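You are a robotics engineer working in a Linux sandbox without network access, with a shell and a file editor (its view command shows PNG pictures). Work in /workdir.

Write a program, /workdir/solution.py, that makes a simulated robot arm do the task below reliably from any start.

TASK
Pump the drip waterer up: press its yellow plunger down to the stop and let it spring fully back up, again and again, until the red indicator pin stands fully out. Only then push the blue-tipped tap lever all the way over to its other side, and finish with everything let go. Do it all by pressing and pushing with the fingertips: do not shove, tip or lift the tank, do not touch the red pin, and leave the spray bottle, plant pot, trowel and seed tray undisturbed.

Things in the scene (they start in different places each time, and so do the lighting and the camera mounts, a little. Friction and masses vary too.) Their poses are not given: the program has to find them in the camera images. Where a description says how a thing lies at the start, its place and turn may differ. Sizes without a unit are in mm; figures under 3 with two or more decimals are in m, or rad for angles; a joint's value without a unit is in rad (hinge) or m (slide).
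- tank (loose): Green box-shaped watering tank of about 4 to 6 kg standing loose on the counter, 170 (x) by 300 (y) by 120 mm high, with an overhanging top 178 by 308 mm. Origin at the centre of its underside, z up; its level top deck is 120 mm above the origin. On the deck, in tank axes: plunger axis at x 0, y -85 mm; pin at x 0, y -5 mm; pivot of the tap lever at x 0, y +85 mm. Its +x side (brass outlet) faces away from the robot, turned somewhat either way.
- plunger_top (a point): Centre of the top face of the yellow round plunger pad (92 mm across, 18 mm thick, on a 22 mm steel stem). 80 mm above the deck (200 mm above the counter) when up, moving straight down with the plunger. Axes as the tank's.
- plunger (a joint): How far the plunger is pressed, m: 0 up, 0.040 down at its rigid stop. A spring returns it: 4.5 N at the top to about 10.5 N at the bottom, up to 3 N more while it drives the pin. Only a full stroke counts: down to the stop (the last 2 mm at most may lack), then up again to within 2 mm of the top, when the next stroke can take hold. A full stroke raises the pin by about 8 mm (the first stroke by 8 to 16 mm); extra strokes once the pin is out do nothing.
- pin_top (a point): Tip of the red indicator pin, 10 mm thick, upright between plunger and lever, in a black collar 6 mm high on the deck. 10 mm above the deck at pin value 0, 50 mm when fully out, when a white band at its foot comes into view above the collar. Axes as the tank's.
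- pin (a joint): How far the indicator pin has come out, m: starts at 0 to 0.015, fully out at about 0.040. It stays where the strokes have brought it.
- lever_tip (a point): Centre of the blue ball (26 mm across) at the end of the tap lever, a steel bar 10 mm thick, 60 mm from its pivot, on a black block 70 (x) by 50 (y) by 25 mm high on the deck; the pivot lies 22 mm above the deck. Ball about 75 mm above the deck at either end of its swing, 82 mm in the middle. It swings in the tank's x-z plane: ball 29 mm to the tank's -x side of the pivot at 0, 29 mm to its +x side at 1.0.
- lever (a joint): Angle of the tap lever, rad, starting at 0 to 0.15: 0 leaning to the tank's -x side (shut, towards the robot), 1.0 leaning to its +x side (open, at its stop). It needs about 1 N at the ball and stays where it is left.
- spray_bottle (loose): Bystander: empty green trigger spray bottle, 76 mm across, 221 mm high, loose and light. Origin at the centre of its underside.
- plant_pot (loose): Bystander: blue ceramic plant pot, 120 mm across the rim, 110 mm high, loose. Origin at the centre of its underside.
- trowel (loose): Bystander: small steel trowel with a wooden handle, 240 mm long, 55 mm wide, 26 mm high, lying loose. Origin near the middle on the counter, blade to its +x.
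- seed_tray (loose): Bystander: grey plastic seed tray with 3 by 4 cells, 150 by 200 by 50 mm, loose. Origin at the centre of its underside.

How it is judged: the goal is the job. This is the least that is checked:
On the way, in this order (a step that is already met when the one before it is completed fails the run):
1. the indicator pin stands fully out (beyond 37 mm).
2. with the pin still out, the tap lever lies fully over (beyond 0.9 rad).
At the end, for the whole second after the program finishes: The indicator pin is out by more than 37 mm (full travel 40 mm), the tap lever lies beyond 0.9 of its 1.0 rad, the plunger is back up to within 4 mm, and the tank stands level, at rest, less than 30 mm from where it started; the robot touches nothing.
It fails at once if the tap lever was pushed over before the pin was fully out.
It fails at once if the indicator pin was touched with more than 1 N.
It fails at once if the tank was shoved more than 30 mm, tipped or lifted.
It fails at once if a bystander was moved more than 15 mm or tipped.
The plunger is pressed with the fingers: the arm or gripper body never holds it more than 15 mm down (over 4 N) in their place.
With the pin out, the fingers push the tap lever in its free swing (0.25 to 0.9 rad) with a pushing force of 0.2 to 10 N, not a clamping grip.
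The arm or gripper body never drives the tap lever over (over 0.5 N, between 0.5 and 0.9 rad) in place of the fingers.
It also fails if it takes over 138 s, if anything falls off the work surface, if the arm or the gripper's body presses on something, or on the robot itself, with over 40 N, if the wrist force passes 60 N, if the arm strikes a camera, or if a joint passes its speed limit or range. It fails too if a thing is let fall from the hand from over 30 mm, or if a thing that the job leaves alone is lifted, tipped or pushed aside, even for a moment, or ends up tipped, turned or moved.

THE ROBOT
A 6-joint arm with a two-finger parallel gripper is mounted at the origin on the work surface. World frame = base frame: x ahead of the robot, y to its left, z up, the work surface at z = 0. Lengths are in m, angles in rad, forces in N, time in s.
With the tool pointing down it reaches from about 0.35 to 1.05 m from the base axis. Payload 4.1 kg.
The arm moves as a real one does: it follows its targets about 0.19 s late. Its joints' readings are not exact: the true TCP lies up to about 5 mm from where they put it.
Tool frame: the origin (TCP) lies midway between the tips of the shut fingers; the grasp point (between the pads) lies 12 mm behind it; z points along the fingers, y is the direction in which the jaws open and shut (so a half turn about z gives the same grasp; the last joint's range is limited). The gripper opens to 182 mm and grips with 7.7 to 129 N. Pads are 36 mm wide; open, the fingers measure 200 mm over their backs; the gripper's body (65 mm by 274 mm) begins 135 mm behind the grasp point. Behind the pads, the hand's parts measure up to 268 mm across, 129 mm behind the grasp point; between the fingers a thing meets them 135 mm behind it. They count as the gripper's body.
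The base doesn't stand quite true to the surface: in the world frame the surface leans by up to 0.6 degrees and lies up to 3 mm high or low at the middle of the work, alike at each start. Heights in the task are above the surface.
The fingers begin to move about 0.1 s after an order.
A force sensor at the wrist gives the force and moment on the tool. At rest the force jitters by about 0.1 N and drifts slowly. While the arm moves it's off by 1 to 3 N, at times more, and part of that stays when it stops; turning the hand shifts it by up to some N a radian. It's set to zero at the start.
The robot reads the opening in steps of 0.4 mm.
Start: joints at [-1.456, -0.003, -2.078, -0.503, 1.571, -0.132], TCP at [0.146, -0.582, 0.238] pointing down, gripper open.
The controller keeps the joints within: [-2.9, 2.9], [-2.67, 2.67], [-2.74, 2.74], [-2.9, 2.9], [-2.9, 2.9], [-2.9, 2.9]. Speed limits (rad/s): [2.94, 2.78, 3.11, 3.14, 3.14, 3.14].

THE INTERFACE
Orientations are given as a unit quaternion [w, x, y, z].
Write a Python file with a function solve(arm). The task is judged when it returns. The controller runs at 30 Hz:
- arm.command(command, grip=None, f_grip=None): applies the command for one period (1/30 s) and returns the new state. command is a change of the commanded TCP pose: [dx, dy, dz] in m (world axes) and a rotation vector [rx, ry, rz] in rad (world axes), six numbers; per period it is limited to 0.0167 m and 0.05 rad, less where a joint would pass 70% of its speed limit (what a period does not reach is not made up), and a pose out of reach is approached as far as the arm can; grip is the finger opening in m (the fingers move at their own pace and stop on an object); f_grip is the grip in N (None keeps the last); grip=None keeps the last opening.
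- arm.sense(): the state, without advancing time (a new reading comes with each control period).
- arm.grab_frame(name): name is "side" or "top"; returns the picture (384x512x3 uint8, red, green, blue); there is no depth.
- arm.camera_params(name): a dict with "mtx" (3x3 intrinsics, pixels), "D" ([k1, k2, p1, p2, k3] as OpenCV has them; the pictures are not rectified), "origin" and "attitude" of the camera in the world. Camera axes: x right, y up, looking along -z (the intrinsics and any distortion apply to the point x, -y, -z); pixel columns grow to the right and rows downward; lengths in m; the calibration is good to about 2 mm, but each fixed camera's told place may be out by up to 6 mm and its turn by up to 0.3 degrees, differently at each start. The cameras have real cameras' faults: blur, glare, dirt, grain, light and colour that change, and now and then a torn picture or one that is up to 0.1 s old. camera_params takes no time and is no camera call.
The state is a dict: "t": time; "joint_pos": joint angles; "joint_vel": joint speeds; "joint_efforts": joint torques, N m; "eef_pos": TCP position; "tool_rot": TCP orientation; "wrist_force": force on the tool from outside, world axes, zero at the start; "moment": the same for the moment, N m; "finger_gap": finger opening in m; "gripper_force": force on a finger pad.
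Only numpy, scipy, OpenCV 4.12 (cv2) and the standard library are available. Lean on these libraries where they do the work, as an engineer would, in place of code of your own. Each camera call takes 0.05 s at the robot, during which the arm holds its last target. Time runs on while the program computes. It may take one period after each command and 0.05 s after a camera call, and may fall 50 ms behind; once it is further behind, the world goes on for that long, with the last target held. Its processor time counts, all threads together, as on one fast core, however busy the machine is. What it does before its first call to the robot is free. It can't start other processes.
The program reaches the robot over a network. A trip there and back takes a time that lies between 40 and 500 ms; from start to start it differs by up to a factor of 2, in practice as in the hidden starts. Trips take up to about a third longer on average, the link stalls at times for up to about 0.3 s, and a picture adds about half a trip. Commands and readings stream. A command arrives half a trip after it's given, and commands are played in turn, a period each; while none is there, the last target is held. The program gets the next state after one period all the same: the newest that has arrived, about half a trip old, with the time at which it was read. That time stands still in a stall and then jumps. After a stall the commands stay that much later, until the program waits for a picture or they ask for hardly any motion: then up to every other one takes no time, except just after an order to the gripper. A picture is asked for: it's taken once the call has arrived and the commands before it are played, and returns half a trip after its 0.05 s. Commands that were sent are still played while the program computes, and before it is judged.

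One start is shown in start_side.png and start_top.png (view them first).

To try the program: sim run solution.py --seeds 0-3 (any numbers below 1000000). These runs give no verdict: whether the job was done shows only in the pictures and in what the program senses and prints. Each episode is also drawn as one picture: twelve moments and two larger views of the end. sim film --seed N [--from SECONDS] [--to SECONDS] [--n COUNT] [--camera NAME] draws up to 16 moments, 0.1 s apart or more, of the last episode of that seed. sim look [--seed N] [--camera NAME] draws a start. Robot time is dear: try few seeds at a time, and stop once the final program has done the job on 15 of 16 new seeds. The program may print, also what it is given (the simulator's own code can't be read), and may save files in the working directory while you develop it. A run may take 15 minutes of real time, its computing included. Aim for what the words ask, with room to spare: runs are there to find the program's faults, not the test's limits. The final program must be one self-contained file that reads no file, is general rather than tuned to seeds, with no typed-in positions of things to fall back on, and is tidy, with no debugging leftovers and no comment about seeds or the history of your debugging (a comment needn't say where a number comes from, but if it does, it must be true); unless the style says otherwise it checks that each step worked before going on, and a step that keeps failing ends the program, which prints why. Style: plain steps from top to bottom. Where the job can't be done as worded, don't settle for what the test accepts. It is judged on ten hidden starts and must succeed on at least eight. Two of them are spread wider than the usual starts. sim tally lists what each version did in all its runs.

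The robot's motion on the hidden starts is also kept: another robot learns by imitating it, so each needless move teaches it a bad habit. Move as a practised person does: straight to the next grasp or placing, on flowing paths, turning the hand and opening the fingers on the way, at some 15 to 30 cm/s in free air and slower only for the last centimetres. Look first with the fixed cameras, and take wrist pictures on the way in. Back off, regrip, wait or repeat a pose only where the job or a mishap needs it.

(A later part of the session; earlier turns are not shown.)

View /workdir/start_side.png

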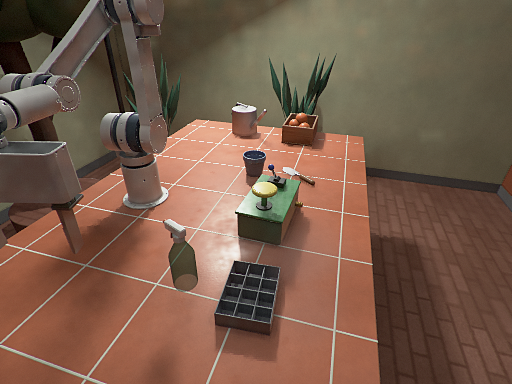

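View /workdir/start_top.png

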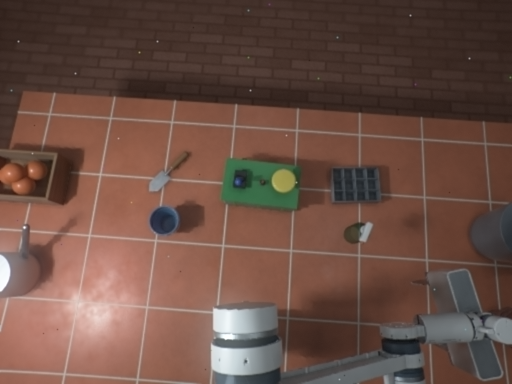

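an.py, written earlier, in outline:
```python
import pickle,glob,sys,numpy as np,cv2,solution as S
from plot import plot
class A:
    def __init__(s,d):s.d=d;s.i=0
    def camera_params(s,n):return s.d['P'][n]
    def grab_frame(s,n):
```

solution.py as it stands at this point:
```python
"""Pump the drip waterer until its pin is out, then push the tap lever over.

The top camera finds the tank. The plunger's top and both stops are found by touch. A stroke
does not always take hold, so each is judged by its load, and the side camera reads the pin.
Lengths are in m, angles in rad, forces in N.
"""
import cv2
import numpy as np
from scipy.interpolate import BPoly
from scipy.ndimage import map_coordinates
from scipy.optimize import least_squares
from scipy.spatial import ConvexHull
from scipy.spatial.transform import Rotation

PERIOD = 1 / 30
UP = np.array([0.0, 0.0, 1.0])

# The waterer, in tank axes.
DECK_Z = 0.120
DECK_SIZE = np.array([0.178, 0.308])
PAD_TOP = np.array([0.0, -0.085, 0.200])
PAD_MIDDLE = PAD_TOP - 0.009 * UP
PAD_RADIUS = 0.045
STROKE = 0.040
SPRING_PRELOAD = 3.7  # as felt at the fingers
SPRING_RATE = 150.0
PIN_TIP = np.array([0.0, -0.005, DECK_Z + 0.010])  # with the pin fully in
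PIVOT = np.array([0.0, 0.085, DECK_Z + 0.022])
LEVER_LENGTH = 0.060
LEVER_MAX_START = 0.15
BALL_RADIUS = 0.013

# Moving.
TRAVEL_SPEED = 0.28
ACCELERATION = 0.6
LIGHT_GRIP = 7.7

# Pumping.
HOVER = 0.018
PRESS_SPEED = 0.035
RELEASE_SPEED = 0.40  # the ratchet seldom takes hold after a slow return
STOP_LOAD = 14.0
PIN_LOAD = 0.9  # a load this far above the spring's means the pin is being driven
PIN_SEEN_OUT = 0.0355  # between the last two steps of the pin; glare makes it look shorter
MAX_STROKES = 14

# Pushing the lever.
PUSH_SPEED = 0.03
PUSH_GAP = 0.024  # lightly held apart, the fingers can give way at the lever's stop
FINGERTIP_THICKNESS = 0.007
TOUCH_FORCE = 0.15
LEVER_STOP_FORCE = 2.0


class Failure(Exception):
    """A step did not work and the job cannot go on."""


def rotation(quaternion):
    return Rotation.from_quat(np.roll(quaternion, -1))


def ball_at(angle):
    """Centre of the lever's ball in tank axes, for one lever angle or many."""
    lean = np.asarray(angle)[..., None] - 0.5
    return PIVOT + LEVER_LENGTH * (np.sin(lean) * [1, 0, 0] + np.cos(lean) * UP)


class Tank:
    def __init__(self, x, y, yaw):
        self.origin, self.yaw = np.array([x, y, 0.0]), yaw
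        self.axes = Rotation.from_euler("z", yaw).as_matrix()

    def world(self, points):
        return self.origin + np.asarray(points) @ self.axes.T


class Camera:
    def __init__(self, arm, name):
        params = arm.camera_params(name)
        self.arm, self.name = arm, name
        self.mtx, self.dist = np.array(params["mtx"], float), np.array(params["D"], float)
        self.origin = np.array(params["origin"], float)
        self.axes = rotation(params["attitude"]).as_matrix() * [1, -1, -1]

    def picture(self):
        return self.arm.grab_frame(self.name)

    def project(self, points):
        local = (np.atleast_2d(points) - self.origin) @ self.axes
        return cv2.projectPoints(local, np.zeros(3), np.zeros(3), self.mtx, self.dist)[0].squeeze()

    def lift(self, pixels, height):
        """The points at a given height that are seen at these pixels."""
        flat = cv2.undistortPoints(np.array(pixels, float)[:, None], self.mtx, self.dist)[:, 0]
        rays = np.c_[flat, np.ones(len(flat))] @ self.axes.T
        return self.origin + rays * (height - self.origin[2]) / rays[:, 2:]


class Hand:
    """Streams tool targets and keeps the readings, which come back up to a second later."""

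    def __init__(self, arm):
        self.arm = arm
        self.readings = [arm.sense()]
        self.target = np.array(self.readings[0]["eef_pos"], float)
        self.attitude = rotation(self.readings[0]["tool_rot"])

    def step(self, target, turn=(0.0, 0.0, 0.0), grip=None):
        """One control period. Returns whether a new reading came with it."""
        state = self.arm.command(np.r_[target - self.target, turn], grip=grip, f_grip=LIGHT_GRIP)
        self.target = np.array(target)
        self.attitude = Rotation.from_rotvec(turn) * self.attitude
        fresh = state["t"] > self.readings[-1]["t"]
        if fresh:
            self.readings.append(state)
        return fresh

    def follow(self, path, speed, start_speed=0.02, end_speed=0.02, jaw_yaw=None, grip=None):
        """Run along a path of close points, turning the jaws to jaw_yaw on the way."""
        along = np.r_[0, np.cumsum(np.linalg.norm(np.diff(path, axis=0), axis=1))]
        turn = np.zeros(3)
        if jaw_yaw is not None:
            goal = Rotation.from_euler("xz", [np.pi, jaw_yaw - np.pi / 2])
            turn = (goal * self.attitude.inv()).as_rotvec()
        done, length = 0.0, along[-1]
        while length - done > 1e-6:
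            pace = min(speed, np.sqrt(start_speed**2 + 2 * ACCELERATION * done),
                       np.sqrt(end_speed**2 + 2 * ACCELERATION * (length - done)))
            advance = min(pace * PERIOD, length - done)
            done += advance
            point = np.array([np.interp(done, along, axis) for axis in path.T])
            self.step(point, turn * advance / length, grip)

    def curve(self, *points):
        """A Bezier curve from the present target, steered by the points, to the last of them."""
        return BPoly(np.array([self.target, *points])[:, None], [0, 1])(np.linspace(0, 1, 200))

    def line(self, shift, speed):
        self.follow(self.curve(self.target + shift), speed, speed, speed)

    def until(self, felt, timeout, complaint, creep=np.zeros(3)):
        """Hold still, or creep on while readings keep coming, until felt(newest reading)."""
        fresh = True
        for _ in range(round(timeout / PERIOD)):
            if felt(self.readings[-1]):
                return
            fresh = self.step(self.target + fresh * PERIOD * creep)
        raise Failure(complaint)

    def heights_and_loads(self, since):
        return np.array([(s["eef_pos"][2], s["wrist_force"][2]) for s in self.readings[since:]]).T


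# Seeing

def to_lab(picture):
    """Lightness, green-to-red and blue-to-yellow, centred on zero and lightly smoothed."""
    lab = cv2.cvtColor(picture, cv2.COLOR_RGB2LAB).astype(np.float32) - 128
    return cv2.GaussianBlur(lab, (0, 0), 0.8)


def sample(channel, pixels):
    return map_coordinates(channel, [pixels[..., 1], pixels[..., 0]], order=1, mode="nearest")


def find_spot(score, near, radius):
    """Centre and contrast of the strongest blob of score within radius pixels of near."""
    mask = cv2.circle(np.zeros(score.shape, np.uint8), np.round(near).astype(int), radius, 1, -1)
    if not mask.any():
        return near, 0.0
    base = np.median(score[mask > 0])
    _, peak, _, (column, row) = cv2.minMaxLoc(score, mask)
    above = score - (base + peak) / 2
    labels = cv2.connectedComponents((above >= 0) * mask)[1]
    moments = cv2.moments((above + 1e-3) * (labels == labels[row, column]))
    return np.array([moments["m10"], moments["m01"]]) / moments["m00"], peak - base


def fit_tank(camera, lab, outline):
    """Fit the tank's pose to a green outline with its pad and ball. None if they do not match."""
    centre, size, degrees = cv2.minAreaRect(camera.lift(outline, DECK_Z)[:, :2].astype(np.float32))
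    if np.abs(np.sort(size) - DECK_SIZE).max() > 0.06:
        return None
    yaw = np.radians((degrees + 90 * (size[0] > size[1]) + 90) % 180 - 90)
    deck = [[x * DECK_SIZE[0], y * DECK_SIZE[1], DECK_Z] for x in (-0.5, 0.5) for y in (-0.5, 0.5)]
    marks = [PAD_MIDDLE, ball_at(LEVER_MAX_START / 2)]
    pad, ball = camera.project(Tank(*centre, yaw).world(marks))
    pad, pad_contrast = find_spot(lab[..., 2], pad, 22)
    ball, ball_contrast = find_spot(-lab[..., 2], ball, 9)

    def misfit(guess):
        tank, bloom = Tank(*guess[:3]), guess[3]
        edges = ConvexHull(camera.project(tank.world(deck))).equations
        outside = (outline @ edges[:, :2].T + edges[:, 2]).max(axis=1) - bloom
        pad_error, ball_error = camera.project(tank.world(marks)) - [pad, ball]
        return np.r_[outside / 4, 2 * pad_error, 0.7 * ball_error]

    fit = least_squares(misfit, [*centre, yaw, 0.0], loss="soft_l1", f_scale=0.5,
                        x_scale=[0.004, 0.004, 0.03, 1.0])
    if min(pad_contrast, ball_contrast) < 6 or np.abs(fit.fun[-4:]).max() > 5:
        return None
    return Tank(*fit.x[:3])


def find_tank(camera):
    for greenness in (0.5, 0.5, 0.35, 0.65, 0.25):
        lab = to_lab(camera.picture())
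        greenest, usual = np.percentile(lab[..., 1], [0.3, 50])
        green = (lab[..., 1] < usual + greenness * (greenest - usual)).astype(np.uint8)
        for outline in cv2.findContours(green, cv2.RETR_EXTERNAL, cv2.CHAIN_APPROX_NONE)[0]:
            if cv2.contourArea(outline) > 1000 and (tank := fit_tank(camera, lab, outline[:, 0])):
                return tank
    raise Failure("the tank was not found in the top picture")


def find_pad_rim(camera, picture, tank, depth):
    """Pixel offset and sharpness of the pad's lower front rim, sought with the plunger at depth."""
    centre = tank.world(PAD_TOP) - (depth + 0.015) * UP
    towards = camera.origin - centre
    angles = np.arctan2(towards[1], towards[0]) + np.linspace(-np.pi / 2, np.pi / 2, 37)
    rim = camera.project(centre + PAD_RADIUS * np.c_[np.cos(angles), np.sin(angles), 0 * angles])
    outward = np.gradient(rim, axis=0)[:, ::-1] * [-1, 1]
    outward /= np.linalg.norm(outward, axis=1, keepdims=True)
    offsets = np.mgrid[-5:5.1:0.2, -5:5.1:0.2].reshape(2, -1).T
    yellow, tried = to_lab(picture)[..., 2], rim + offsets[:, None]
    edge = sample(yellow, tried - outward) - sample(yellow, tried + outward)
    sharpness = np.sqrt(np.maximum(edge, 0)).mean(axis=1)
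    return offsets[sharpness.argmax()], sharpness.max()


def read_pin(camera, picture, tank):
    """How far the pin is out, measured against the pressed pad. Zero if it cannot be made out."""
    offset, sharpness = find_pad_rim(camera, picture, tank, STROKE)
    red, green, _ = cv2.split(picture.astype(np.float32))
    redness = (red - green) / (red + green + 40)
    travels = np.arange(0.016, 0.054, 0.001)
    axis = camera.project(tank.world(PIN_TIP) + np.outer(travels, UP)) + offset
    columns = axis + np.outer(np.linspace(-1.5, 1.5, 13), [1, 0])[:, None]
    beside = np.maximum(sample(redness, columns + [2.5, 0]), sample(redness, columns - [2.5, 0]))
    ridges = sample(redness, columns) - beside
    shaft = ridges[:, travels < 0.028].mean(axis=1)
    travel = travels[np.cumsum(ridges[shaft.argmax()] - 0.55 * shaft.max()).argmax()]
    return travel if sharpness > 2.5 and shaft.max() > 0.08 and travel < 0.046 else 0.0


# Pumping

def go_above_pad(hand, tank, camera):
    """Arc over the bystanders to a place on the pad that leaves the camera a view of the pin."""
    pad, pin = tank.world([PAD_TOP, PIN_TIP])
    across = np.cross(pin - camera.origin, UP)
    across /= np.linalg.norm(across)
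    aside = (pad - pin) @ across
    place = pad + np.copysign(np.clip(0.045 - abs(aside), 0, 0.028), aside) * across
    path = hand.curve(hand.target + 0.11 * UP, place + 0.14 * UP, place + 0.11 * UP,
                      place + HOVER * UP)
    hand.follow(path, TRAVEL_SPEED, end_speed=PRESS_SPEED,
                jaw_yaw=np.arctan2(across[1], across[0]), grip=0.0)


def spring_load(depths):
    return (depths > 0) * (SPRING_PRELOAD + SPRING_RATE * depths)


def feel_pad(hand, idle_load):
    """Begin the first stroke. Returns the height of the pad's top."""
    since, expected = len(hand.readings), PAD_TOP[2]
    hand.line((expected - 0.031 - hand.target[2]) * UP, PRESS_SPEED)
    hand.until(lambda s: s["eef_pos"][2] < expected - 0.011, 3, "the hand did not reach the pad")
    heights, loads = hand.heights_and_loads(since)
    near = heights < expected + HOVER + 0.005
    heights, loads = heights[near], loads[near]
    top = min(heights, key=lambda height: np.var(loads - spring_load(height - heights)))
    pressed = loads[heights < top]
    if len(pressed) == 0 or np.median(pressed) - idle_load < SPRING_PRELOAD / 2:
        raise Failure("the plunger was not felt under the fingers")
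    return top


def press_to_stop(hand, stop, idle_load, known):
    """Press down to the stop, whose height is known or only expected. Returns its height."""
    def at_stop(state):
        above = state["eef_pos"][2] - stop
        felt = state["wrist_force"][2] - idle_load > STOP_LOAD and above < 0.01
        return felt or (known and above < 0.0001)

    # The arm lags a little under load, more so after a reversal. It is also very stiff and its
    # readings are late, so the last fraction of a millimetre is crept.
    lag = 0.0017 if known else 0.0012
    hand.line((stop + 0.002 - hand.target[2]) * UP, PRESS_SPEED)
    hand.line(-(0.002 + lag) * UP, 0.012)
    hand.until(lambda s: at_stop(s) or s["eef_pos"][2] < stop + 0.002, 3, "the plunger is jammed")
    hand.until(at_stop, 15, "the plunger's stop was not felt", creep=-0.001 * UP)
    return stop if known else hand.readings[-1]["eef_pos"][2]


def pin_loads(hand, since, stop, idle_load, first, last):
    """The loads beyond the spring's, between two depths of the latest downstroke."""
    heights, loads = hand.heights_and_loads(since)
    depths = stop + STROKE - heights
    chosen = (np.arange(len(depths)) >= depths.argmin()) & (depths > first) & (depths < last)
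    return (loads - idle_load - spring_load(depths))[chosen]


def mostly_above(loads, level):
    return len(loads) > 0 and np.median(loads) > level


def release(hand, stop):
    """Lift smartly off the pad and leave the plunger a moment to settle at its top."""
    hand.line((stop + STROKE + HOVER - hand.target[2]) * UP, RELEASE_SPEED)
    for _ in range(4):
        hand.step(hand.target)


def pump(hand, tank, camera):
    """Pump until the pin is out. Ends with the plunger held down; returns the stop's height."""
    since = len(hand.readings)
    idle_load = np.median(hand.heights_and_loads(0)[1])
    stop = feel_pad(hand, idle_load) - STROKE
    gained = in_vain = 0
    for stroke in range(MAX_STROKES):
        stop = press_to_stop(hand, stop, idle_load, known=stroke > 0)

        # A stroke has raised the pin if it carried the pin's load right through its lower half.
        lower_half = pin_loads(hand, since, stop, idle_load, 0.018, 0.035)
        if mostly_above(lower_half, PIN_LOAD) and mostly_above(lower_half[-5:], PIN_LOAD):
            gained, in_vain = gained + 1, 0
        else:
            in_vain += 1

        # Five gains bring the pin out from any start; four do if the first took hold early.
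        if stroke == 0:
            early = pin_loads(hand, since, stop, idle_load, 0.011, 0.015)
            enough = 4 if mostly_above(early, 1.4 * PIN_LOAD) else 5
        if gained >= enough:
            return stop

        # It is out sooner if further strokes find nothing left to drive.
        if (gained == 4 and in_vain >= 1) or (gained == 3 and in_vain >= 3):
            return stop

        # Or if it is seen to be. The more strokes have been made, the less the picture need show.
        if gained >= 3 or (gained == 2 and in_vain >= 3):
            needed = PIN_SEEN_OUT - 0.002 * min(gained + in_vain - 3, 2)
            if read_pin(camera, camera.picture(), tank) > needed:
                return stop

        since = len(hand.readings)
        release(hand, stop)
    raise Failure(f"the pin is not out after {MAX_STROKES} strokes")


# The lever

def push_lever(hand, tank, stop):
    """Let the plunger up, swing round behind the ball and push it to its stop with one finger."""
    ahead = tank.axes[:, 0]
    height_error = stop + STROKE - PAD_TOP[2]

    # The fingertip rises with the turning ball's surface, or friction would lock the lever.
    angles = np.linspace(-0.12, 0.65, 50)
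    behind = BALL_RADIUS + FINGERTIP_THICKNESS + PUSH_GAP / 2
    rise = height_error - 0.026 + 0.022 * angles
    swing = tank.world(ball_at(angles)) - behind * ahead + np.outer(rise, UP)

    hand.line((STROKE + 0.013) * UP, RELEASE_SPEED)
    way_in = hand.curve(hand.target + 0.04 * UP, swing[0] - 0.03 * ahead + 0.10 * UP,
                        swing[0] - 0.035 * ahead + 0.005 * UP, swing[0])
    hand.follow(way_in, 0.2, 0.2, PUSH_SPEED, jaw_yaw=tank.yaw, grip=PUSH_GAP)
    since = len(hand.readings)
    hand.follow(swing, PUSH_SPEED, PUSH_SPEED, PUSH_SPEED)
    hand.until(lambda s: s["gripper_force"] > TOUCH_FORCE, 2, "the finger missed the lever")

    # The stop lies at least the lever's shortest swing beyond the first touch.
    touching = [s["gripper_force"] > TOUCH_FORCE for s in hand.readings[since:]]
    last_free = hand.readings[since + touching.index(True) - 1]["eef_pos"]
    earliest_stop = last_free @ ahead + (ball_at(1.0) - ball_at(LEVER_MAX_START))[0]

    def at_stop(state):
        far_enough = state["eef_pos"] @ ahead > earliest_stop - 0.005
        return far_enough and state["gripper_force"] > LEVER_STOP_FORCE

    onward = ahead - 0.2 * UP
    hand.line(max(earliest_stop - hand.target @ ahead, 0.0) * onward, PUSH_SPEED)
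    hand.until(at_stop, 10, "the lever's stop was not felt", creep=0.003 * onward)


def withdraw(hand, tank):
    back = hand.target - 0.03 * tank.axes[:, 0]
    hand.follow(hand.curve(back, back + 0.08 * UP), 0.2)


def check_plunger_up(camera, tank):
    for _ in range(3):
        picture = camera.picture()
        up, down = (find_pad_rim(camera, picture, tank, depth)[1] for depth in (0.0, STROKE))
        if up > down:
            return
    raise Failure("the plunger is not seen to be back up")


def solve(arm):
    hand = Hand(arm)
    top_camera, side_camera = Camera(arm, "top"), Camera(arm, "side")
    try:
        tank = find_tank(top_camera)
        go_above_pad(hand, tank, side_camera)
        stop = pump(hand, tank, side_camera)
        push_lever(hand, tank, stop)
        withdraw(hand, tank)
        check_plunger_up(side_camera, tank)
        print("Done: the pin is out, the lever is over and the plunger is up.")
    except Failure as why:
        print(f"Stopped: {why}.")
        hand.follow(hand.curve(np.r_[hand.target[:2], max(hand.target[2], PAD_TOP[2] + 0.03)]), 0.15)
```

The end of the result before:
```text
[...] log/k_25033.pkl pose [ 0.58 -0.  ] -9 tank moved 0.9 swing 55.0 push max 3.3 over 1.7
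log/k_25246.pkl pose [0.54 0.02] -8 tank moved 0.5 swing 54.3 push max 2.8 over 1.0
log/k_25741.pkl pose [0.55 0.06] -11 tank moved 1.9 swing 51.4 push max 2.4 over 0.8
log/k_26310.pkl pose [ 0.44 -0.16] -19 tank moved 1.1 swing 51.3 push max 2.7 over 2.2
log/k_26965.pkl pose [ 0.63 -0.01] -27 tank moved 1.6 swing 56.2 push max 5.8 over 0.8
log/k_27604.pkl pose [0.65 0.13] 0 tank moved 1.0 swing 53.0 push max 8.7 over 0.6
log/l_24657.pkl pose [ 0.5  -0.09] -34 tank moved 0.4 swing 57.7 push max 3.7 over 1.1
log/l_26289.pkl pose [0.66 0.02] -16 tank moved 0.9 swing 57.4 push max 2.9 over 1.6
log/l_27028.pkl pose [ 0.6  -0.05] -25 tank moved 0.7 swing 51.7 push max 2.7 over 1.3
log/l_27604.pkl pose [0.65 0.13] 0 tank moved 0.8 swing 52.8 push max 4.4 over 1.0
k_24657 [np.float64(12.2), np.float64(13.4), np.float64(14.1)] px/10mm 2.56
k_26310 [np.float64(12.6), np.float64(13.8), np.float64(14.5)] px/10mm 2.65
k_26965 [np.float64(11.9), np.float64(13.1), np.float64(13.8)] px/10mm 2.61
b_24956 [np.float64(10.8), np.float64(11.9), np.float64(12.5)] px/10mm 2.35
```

```bash
cd /workdir; python3 - <<'E'
import numpy as np,glob
from an import load
np.set_printoptions(precision=2,suppress=True,linewidth=170)
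for f in sorted(glob.glob('log/[abdkl]_*.pkl')):
    d=load(f);T=d['tank'];q=np.array([l[1]['joint_pos'] for l in d['log']]);P=np.array([l[1]['eef_pos'] for l in d['log']]);r=np.hypot(P[:,0],P[:,1]);i=r.argmin()
    print(f[4:-4],T.origin[:2],'%4d'%np.degrees(T.yaw),'rmin %.3f'%r[i],q[i],'max|q|',np.abs(q).max(0))
E
```

```text
a_25296 [ 0.66 -0.05]    3 rmin 0.532 [-0.92 -0.26 -2.05 -0.22  1.57  0.45] max|q| [1.46 0.26 2.22 0.7  1.57 1.44]
a_25995 [ 0.62 -0.01]  -12 rmin 0.504 [-0.86 -0.34 -2.09 -0.19  1.57  0.5 ] max|q| [1.46 0.34 2.25 0.73 1.57 1.81]
a_26704 [0.48 0.08]    3 rmin 0.406 [ 0.11 -0.5  -2.48 -0.41  1.57  1.55] max|q| [1.46 0.58 2.52 0.7  1.57 1.71]
a_28027 [ 0.55 -0.01]  -11 rmin 0.472 [-0.05 -0.3  -2.37 -0.5   1.57  1.58] max|q| [1.46 0.41 2.39 0.73 1.57 1.8 ]
b_24067 [0.6  0.08]  -13 rmin 0.465 [-0.77 -0.44 -2.15 -0.15  1.57  0.59] max|q| [1.46 0.44 2.25 0.73 1.57 1.99]
b_24956 [0.59 0.09]  -32 rmin 0.452 [-0.75 -0.48 -2.17 -0.14  1.57  0.59] max|q| [1.46 0.48 2.29 0.74 1.57 2.32]
b_25294 [0.61 0.06]    5 rmin 0.483 [-0.8  -0.39 -2.12 -0.17  1.57  0.54] max|q| [1.46 0.39 2.3  0.73 1.57 1.59]
b_26099 [ 0.5  -0.05]   -5 rmin 0.423 [-0.13 -0.43 -2.48 -0.49  1.57  1.44] max|q| [1.46 0.43 2.52 0.72 1.57 1.58]
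b_27296 [0.52 0.12]   16 rmin 0.450 [ 0.2  -0.33 -2.44 -0.54  1.57  1.49] max|q| [1.46 0.48 2.47 0.73 1.57 1.53]
b_27369 [ 0.53 -0.01]   14 rmin 0.425 [-0.09 -0.41 -2.49 -0.52  1.57  1.22] max|q| [1.46 0.41 2.52 0.73 1.57 1.31]
b_27764 [0.61 0.13]   -5 rmin 0.456 [-0.73 -0.47 -2.16 -0.14  1.57  0.64] max|q| [1.46 0.47 2.22 0.73 1.57 1.91]
b_27947 [ 0.62 -0.09]  -12 rmin 0.533 [-0.93 -0.26 -2.04 -0.22  1.57  0.4 ] max|q| [1.46 0.26 2.25 0.72 1.57 1.66]
d_24166 [0.47 0.21]   37 rmin 0.409 [-0.63 -0.6  -2.26 -0.11  1.57  0.67] max|q| [1.46 0.6  2.52 0.74 1.57 1.41]
d_24422 [0.45 0.05]   -1 rmin 0.389 [ 0.05 -0.56 -2.51 -0.38  1.57  1.53] max|q| [1.46 0.59 2.57 0.68 1.57 1.72]
d_24999 [0.58 0.04]    0 rmin 0.475 [-0.81 -0.41 -2.17 -0.2   1.57  0.53] max|q| [1.46 0.41 2.34 0.73 1.57 1.67]
d_25338 [ 0.63 -0.06]  -22 rmin 0.521 [-0.86 -0.29 -2.09 -0.25  1.57  0.5 ] max|q| [1.46 0.29 2.17 0.72 1.57 1.9 ]
k_24657 [ 0.5  -0.09]  -34 rmin 0.458 [-0.77 -0.45 -2.2  -0.19  1.57  0.47] max|q| [1.46 0.45 2.46 0.71 1.57 2.06]
k_24760 [0.54 0.15]    9 rmin 0.428 [-0.67 -0.54 -2.23 -0.14  1.57  0.66] max|q| [1.46 0.54 2.38 0.73 1.57 1.69]
k_25033 [ 0.58 -0.  ]   -9 rmin 0.487 [-0.81 -0.38 -2.15 -0.22  1.57  0.53] max|q| [1.46 0.38 2.32 0.73 1.57 1.76]
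k_25246 [0.54 0.02]   -8 rmin 0.465 [-0.75 -0.44 -2.18 -0.19  1.57  0.55] max|q| [1.46 0.44 2.39 0.73 1.57 1.79]
k_25741 [0.55 0.06]  -11 rmin 0.457 [-0.74 -0.46 -2.19 -0.18  1.57  0.58] max|q| [1.46 0.46 2.34 0.73 1.57 1.92]
k_26310 [ 0.44 -0.16]  -19 rmin 0.395 [-0.37 -0.52 -2.52 -0.43  1.57  1.37] max|q| [1.46 0.53 2.56 0.71 1.57 1.58]
k_26965 [ 0.63 -0.01]  -27 rmin 0.500 [-0.81 -0.34 -2.13 -0.23  1.57  0.54] max|q| [1.46 0.34 2.19 0.73 1.57 2.08]
k_27604 [0.65 0.13]    0 rmin 0.476 [-0.78 -0.41 -2.17 -0.21  1.57  0.6 ] max|q| [1.46 0.41 2.17 0.72 1.57 1.8 ]
l_24657 [ 0.5  -0.09]  -34 rmin 0.458 [-0.77 -0.45 -2.2  -0.19  1.57  0.47] max|q| [1.46 0.45 2.46 0.71 1.57 2.05]
l_26289 [0.66 0.02]  -16 rmin 0.507 [-0.84 -0.32 -2.12 -0.24  1.57  0.53] max|q| [1.46 0.32 2.12 0.71 1.57 1.93]
l_27028 [ 0.6  -0.05]  -25 rmin 0.505 [-0.86 -0.33 -2.12 -0.23  1.57  0.48] max|q| [1.46 0.33 2.23 0.73 1.57 1.98]
l_27604 [0.65 0.13]    0 rmin 0.476 [-0.78 -0.41 -2.17 -0.21  1.57  0.6 ] max|q| [1.46 0.41 2.17 0.71 1.57 1.8 ]
```

```bash
cd /workdir; python3 - <<'E'
s=open('solution.py').read()
def rep(a,b):
    global s
    assert s.count(a)==1,a
    s=s.replace(a,b)
rep("            in_vain += 1\n","            in_vain += 1\n        print(f\"Stroke {stroke + 1} {'did not raise' if in_vain else 'raised'} the pin.\")\n")
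rep("""            needed = PIN_SEEN_OUT - 0.002 * min(gained + in_vain - 3, 2)
            if read_pin(camera, camera.picture(), tank) > needed:
""","""            seen = read_pin(camera, camera.picture(), tank)
            print(f"The pin looks {seen * 1000:.0f} mm out.")
            if seen > PIN_SEEN_OUT - 0.002 * min(gained + in_vain - 3, 2):
""")
open('solution.py','w').write(s)
E
sed -n '/^# Pumping$/,$p' solution.py; awk 'length>100' solution.py; sim run solution.py --seeds 300-307 | grep -v -e printed -e drawn | sed -e 's/Stroke . raised the pin./+/' -e 's/Stroke . did not raise the pin./-/' -e 's/The pin looks//' -e 's/peaks.*): //' | tr -s ' \n' ' ' | sed 's/seed/\nseed/g'
```

```text
# Pumping

def go_above_pad(hand, tank, camera):
    """Arc over the bystanders to a place on the pad that leaves the camera a view of the pin."""
    pad, pin = tank.world([PAD_TOP, PIN_TIP])
    across = np.cross(pin - camera.origin, UP)
    across /= np.linalg.norm(across)
    aside = (pad - pin) @ across
    place = pad + np.copysign(np.clip(0.045 - abs(aside), 0, 0.028), aside) * across
    path = hand.curve(hand.target + 0.11 * UP, place + 0.14 * UP, place + 0.11 * UP,
                      place + HOVER * UP)
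    hand.follow(path, TRAVEL_SPEED, end_speed=PRESS_SPEED,
                jaw_yaw=np.arctan2(across[1], across[0]), grip=0.0)


def spring_load(depths):
    return (depths > 0) * (SPRING_PRELOAD + SPRING_RATE * depths)


def feel_pad(hand, idle_load):
    """Begin the first stroke. Returns the height of the pad's top."""
    since, expected = len(hand.readings), PAD_TOP[2]
    hand.line((expected - 0.031 - hand.target[2]) * UP, PRESS_SPEED)
    hand.until(lambda s: s["eef_pos"][2] < expected - 0.011, 3, "the hand did not reach the pad")
    heights, loads = hand.heights_and_loads(since)
    near = heights < expected + HOVER + 0.005
    heights, loads = heights[near], loads[near]
    top = min(heights, key=lambda height: np.var(loads - spring_load(height - heights)))
    pressed = loads[heights < top]
    if len(pressed) == 0 or np.median(pressed) - idle_load < SPRING_PRELOAD / 2:
        raise Failure("the plunger was not felt under the fingers")
    return top


def press_to_stop(hand, stop, idle_load, known):
    """Press down to the stop, whose height is known or only expected. Returns its height."""
    def at_stop(state):
        above = state["eef_pos"][2] - stop
        felt = state["wrist_force"][2] - idle_load > STOP_LOAD and above < 0.01
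        return felt or (known and above < 0.0001)

    # The arm lags a little under load, more so after a reversal. It is also very stiff and its
    # readings are late, so the last fraction of a millimetre is crept.
    lag = 0.0017 if known else 0.0012
    hand.line((stop + 0.002 - hand.target[2]) * UP, PRESS_SPEED)
    hand.line(-(0.002 + lag) * UP, 0.012)
    hand.until(lambda s: at_stop(s) or s["eef_pos"][2] < stop + 0.002, 3, "the plunger is jammed")
    hand.until(at_stop, 15, "the plunger's stop was not felt", creep=-0.001 * UP)
    return stop if known else hand.readings[-1]["eef_pos"][2]


def pin_loads(hand, since, stop, idle_load, first, last):
    """The loads beyond the spring's, between two depths of the latest downstroke."""
    heights, loads = hand.heights_and_loads(since)
    depths = stop + STROKE - heights
    chosen = (np.arange(len(depths)) >= depths.argmin()) & (depths > first) & (depths < last)
    return (loads - idle_load - spring_load(depths))[chosen]


def mostly_above(loads, level):
    return len(loads) > 0 and np.median(loads) > level


def release(hand, stop):
    """Lift smartly off the pad and leave the plunger a moment to settle at its top."""
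    hand.line((stop + STROKE + HOVER - hand.target[2]) * UP, RELEASE_SPEED)
    for _ in range(4):
        hand.step(hand.target)


def pump(hand, tank, camera):
    """Pump until the pin is out. Ends with the plunger held down; returns the stop's height."""
    since = len(hand.readings)
    idle_load = np.median(hand.heights_and_loads(0)[1])
    stop = feel_pad(hand, idle_load) - STROKE
    gained = in_vain = 0
    for stroke in range(MAX_STROKES):
        stop = press_to_stop(hand, stop, idle_load, known=stroke > 0)

        # A stroke has raised the pin if it carried the pin's load right through its lower half.
        lower_half = pin_loads(hand, since, stop, idle_load, 0.018, 0.035)
        if mostly_above(lower_half, PIN_LOAD) and mostly_above(lower_half[-5:], PIN_LOAD):
            gained, in_vain = gained + 1, 0
        else:
            in_vain += 1
        print(f"Stroke {stroke + 1} {'did not raise' if in_vain else 'raised'} the pin.")

        # Five gains bring the pin out from any start; four do if the first took hold early.
        if stroke == 0:
            early = pin_loads(hand, since, stop, idle_load, 0.011, 0.015)
            enough = 4 if mostly_above(early, 1.4 * PIN_LOAD) else 5
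        if gained >= enough:
            return stop

        # It is out sooner if further strokes find nothing left to drive.
        if (gained == 4 and in_vain >= 1) or (gained == 3 and in_vain >= 3):
            return stop

        # Or if it is seen to be. The more strokes have been made, the less the picture need show.
        if gained >= 3 or (gained == 2 and in_vain >= 3):
            seen = read_pin(camera, camera.picture(), tank)
            print(f"The pin looks {seen * 1000:.0f} mm out.")
            if seen > PIN_SEEN_OUT - 0.002 * min(gained + in_vain - 3, 2):
                return stop

        since = len(hand.readings)
        release(hand, stop)
    raise Failure(f"the pin is not out after {MAX_STROKES} strokes")


# The lever

def push_lever(hand, tank, stop):
    """Let the plunger up, swing round behind the ball and push it to its stop with one finger."""
    ahead = tank.axes[:, 0]
    height_error = stop + STROKE - PAD_TOP[2]

    # The fingertip rises with the turning ball's surface, or friction would lock the lever.
    angles = np.linspace(-0.12, 0.65, 50)
    behind = BALL_RADIUS + FINGERTIP_THICKNESS + PUSH_GAP / 2
    rise = height_error - 0.026 + 0.022 * angles
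    swing = tank.world(ball_at(angles)) - behind * ahead + np.outer(rise, UP)

    hand.line((STROKE + 0.013) * UP, RELEASE_SPEED)
    way_in = hand.curve(hand.target + 0.04 * UP, swing[0] - 0.03 * ahead + 0.10 * UP,
                        swing[0] - 0.035 * ahead + 0.005 * UP, swing[0])
    hand.follow(way_in, 0.2, 0.2, PUSH_SPEED, jaw_yaw=tank.yaw, grip=PUSH_GAP)
    since = len(hand.readings)
    hand.follow(swing, PUSH_SPEED, PUSH_SPEED, PUSH_SPEED)
    hand.until(lambda s: s["gripper_force"] > TOUCH_FORCE, 2, "the finger missed the lever")

    # The stop lies at least the lever's shortest swing beyond the first touch.
    touching = [s["gripper_force"] > TOUCH_FORCE for s in hand.readings[since:]]
    last_free = hand.readings[since + touching.index(True) - 1]["eef_pos"]
    earliest_stop = last_free @ ahead + (ball_at(1.0) - ball_at(LEVER_MAX_START))[0]

    def at_stop(state):
        far_enough = state["eef_pos"] @ ahead > earliest_stop - 0.005
        return far_enough and state["gripper_force"] > LEVER_STOP_FORCE

    onward = ahead - 0.2 * UP
    hand.line(max(earliest_stop - hand.target @ ahead, 0.0) * onward, PUSH_SPEED)
    hand.until(at_stop, 10, "the lever's stop was not felt", creep=0.003 * onward)


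def withdraw(hand, tank):
    back = hand.target - 0.03 * tank.axes[:, 0]
    hand.follow(hand.curve(back, back + 0.08 * UP), 0.2)


def check_plunger_up(camera, tank):
    for _ in range(3):
        picture = camera.picture()
        up, down = (find_pad_rim(camera, picture, tank, depth)[1] for depth in (0.0, STROKE))
        if up > down:
            return
    raise Failure("the plunger is not seen to be back up")


def solve(arm):
    hand = Hand(arm)
    top_camera, side_camera = Camera(arm, "top"), Camera(arm, "side")
    try:
        tank = find_tank(top_camera)
        go_above_pad(hand, tank, side_camera)
        stop = pump(hand, tank, side_camera)
        push_lever(hand, tank, stop)
        withdraw(hand, tank)
        check_plunger_up(side_camera, tank)
        print("Done: the pin is out, the lever is over and the plunger is up.")
    except Failure as why:
        print(f"Stopped: {why}.")
        hand.follow(hand.curve(np.r_[hand.target[:2], max(hand.target[2], PAD_TOP[2] + 0.03)]), 0.15)
        hand.follow(hand.curve(np.r_[hand.target[:2], max(hand.target[2], PAD_TOP[2] + 0.03)]), 0.15)

seed 300: ran (39.15 s, 0.14 s of it while the program computed) {'wrist_N': 24.53, 'joint_speed': 0.2} + + - + 33 mm out. - 33 mm out. - 33 mm out. Done: the pin is out, the lever is over and the plunger is up. 
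seed 301: ran (31.23 s, 0.06 s of it while the program computed) {'wrist_N': 27.5, 'joint_speed': 0.22} + + + 24 mm out. + Done: the pin is out, the lever is over and the plunger is up. 
seed 302: ran (25.82 s, 0.07 s of it while the program computed) {'wrist_N': 29.3, 'joint_speed': 0.26} + + + 36 mm out. Done: the pin is out, the lever is over and the plunger is up. 
seed 303: ran (37.78 s, 0.05 s of it while the program computed) {'wrist_N': 25.03, 'joint_speed': 0.26} + + - + 32 mm out. - 31 mm out. - 32 mm out. Done: the pin is out, the lever is over and the plunger is up. 
seed 304: ran (24.21 s) {'wrist_N': 30.17, 'joint_speed': 0.27} + + + 27 mm out. + Done: the pin is out, the lever is over and the plunger is up. 
seed 305: ran (30.74 s) {'wrist_N': 23.74, 'joint_speed': 0.21} + + + 29 mm out. + Done: the pin is out, the lever is over and the plunger is up. 
seed 306: ran (31.27 s) {'wrist_N': 29.01, 'joint_speed': 0.21} + + + 29 mm out. + Done: the pin is out, the lever is over and the plunger is up. 
seed 307: ran (28.34 s, 0.05 s of it while the program computed) {'wrist_N': 26.72, 'joint_speed': 0.28} + + + 28 mm out. - 28 mm out. + Done: the pin is out, the lever is over and the plunger is up. 8 run
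```

```bash
cd /workdir; cat > fmt.sh <<'E'
grep -v -e printed -e drawn | sed -e 's/Stroke .* raised the pin./+/' -e 's/Stroke .* did not raise the pin./-/' -e 's/The pin looks//' -e 's/peaks.*): //' | tr -s ' \n' ' ' | sed 's/seed/\nseed/g'
E
sim run solution.py --seeds 308-315 | bash fmt.sh; ls -t pics | head -20
```

```text

seed 308: ran (30.47 s, 0.06 s of it while the program computed) {'wrist_N': 25.17, 'joint_speed': 0.22} + + + 27 mm out. + Done: the pin is out, the lever is over and the plunger is up. 
seed 309: ran (25.77 s) {'wrist_N': 31.07, 'joint_speed': 0.34} + + + 27 mm out. + Done: the pin is out, the lever is over and the plunger is up. 
seed 310: ran (31.12 s, 0.05 s of it while the program computed) {'wrist_N': 28.3, 'joint_speed': 0.25} + + + 37 mm out. Done: the pin is out, the lever is over and the plunger is up. 
seed 311: ran (31.66 s) {'wrist_N': 22.5, 'joint_speed': 0.22} + + - + 30 mm out. + Done: the pin is out, the lever is over and the plunger is up. 
seed 312: ran (37.89 s) {'wrist_N': 28.9, 'joint_speed': 0.3} + + + 0 mm out. - 0 mm out. + 0 mm out. - Done: the pin is out, the lever is over and the plunger is up. 
seed 313: ran (24.67 s) {'wrist_N': 31.5, 'joint_speed': 0.32} + + + 25 mm out. + Done: the pin is out, the lever is over and the plunger is up. 
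seed 314: ran (27.17 s) {'wrist_N': 28.36, 'joint_speed': 0.28} + + + 36 mm out. Done: the pin is out, the lever is over and the plunger is up. 
seed 315: ran (29.57 s) {'wrist_N': 23.51, 'joint_speed': 0.23} + + + 25 mm out. + Done: the pin is out, the lever is over and the plunger is up. 8 run film_75_315.png
film_75_314.png
film_75_313.png
film_75_312.png
film_75_311.png
film_75_310.png
film_75_309.png
film_75_308.png
film_67_307.png
film_67_306.png
film_67_305.png
film_67_304.png
film_67_303.png
film_67_302.png
film_67_301.png
film_67_300.png
film_59_100.png
film_58_201.png
film_58_200.png
film_58_107.png
```

```bash
cd /workdir; python3 - <<'E'
s=open('solution.py').read()
s=s.replace("        if gained >= enough:\n","        if gained < 4 and in_vain < 4:\n            since = len(hand.readings); release(hand, stop); continue\n        raise Failure('gains %d'%gained)\n        if True:\n")
open('over.py','w').write(s)
import cv2,glob,numpy as np
ims=[]
for k in range(300,316):
    a=cv2.imread(glob.glob('pics/film_*_%d.png'%k)[0]);r=np.hstack([a[780:1000,130:470],a[800:1020,750:1040]]);cv2.putText(r,str(k),(5,20),0,.7,(255,255,255),2);ims.append(r)
ims+=[r*0]*2
cv2.imwrite('m.png',np.vstack([np.hstack(ims[i:i+3]) for i in range(0,18,3)]))
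E
sim film --seed 303 --from 0 --to 6 --n 12; sim run over.py --seeds 300,302,303,310,314 | bash fmt.sh
```

View /workdir/m.png

```text
picture: /workdir/pics/part_0_303.png

seed 300: ran (32.86 s) {'wrist_N': 22.93, 'joint_speed': 0.2} + + + - - - - Stopped: gains 3. 
seed 302: ran (31.77 s) {'wrist_N': 26.52, 'joint_speed': 0.26} + + + - - - - Stopped: gains 3. 
seed 303: ran (34.88 s) {'wrist_N': 25.09, 'joint_speed': 0.24} + + - + - - - - Stopped: gains 3. 
seed 310: ran (36.59 s) {'wrist_N': 28.51, 'joint_speed': 0.25} + + - + - - - - Stopped: gains 3. 
seed 314: ran (30.99 s) {'wrist_N': 25.58, 'joint_speed': 0.28} + + + - - - - Stopped: gains 3. 5 run
```

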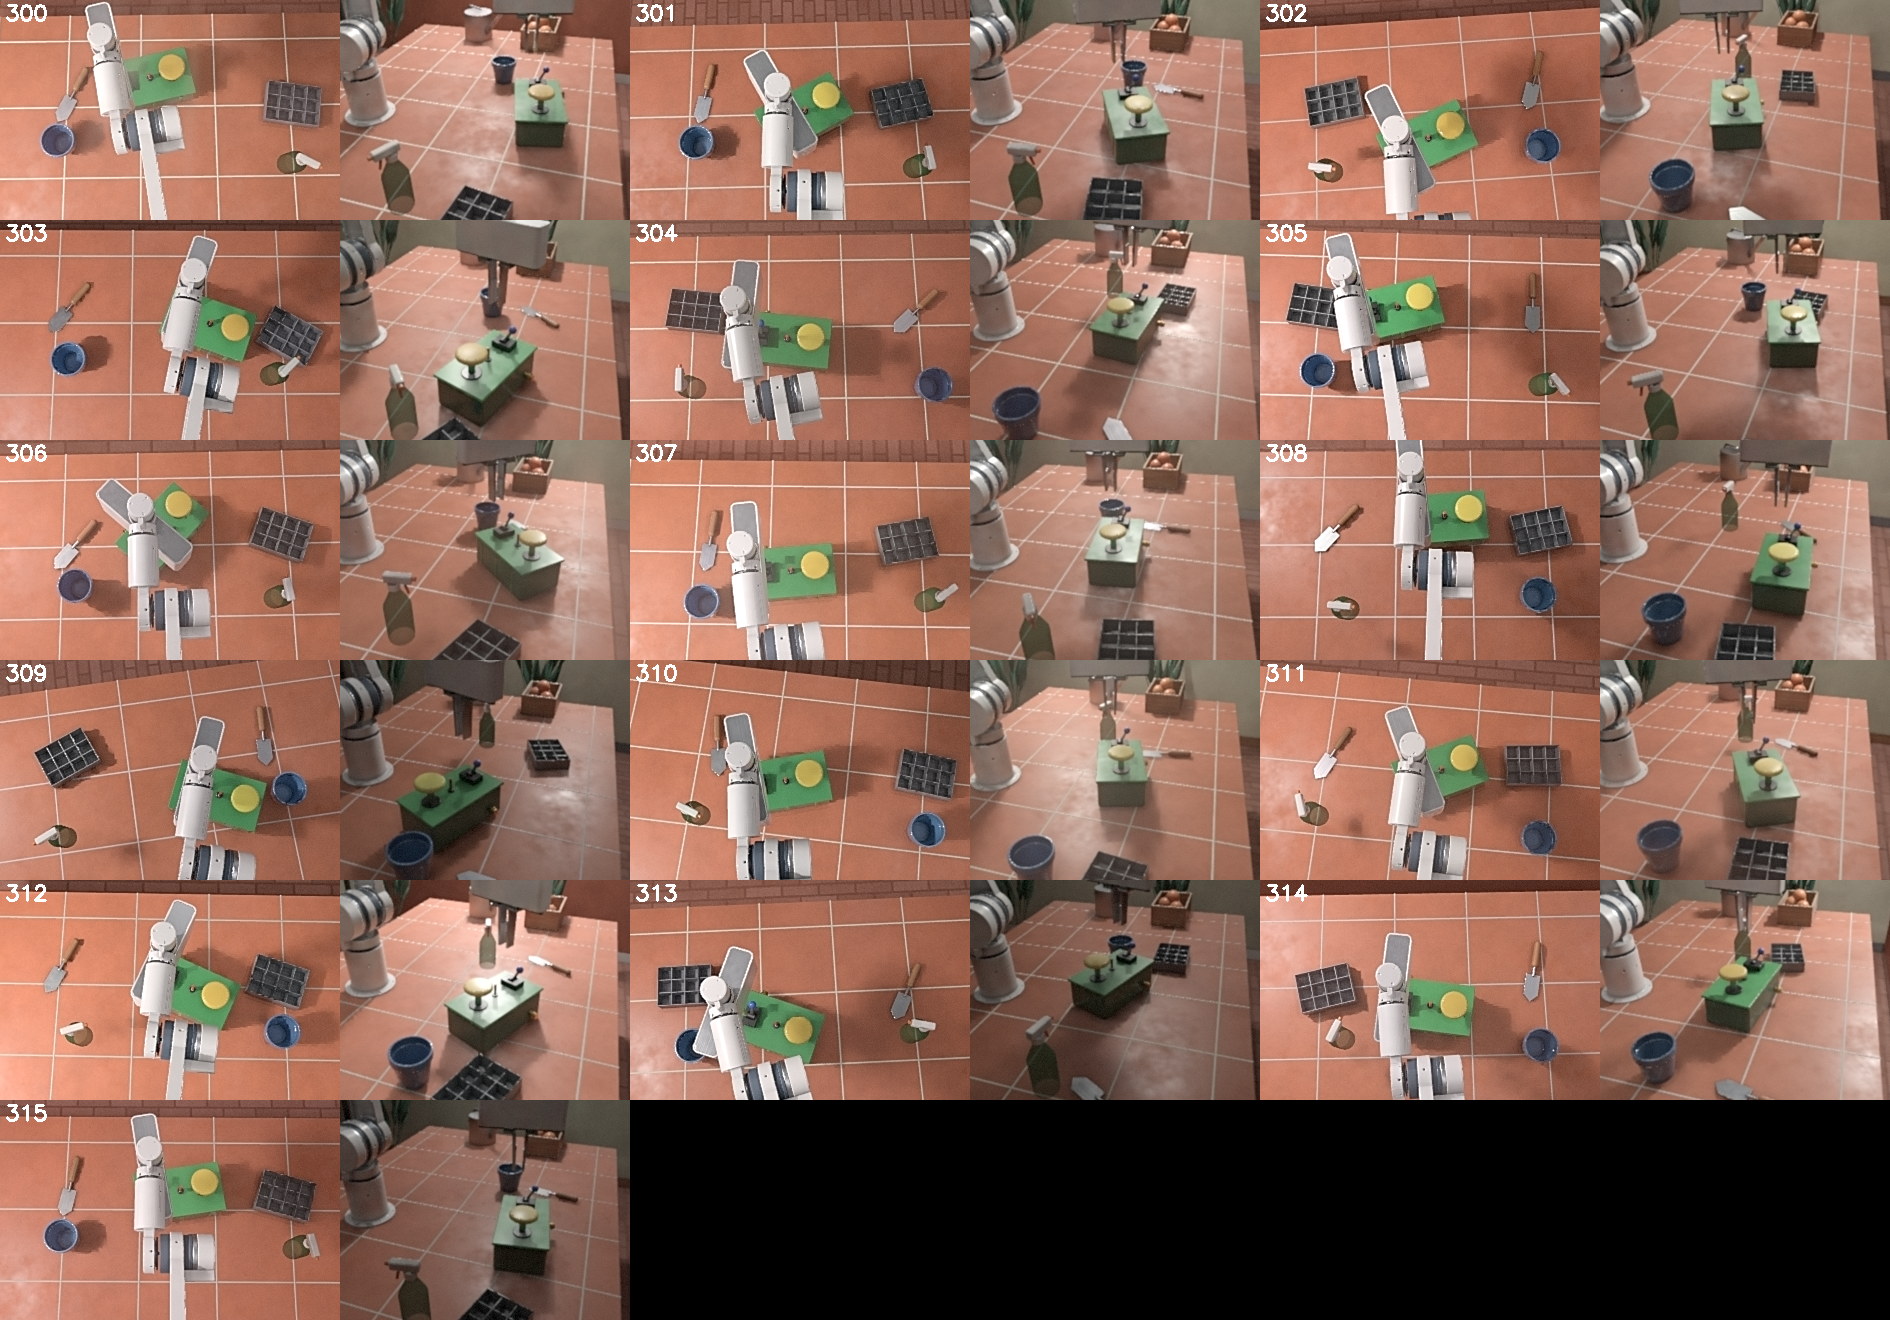

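View /workdir/pics/part_0_303.png

```bash
cd /workdir; mkdir -p scratch; for f in *.py *.sh m*.png pl*.png data log; do [ "$f" = solution.py ] || mv "$f" scratch/; done; rm -rf __pycache__; ls; sim tally | tail -8
```

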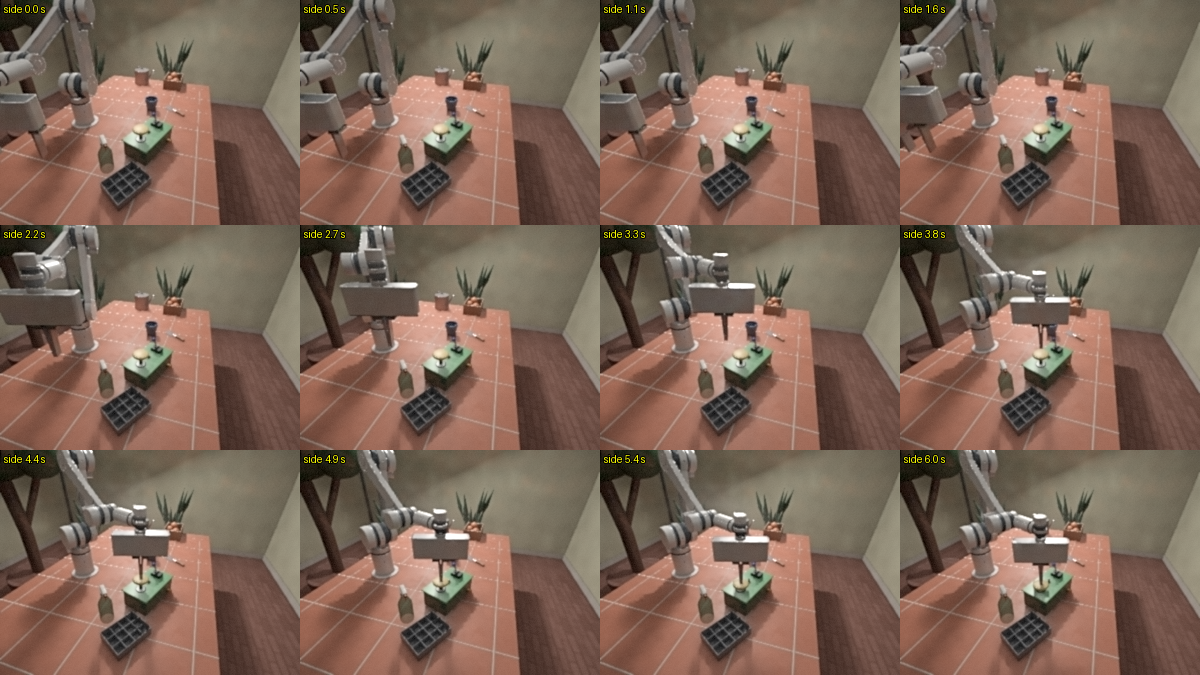

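```text
pics
scratch
solution.py
start_side.png
start_top.png
version 10, dev.py: 8 runs, on seeds 7-14; peak wrist force 37 N, highest fall 0 mm, largest shift of a thing to be left alone 9 mm
version 11, dev.py: 2 runs, on seeds 0,8; peak wrist force 36 N, highest fall 0 mm, largest shift of a thing to be left alone 8 mm
version 12, dev.py: 4 runs, on seeds 1,4-5,15; peak wrist force 33 N, highest fall 0 mm, largest shift of a thing to be left alone 2 mm
version 13, dev.py: 8 runs, on seeds 100-107; peak wrist force 48 N, highest fall 0 mm, largest shift of a thing to be left alone 3 mm
version 14, dev.py: 4 runs, on seeds 104,107,200-201; peak wrist force 32 N, highest fall 0 mm, largest shift of a thing to be left alone 2 mm
version 15, dev.py: 1 runs, on seeds 100; peak wrist force 26 N, highest fall 0 mm, largest shift of a thing to be left alone 1 mm
version 16, solution.py as it stands: 16 runs, on seeds 300-315; peak wrist force 32 N, highest fall 0 mm, largest shift of a thing to be left alone 3 mm
version 17, over.py: 5 runs, on seeds 300,302-303,310,314; peak wrist force 28 N, highest fall 0 mm, largest shift of a thing to be left alone 0 mm
```

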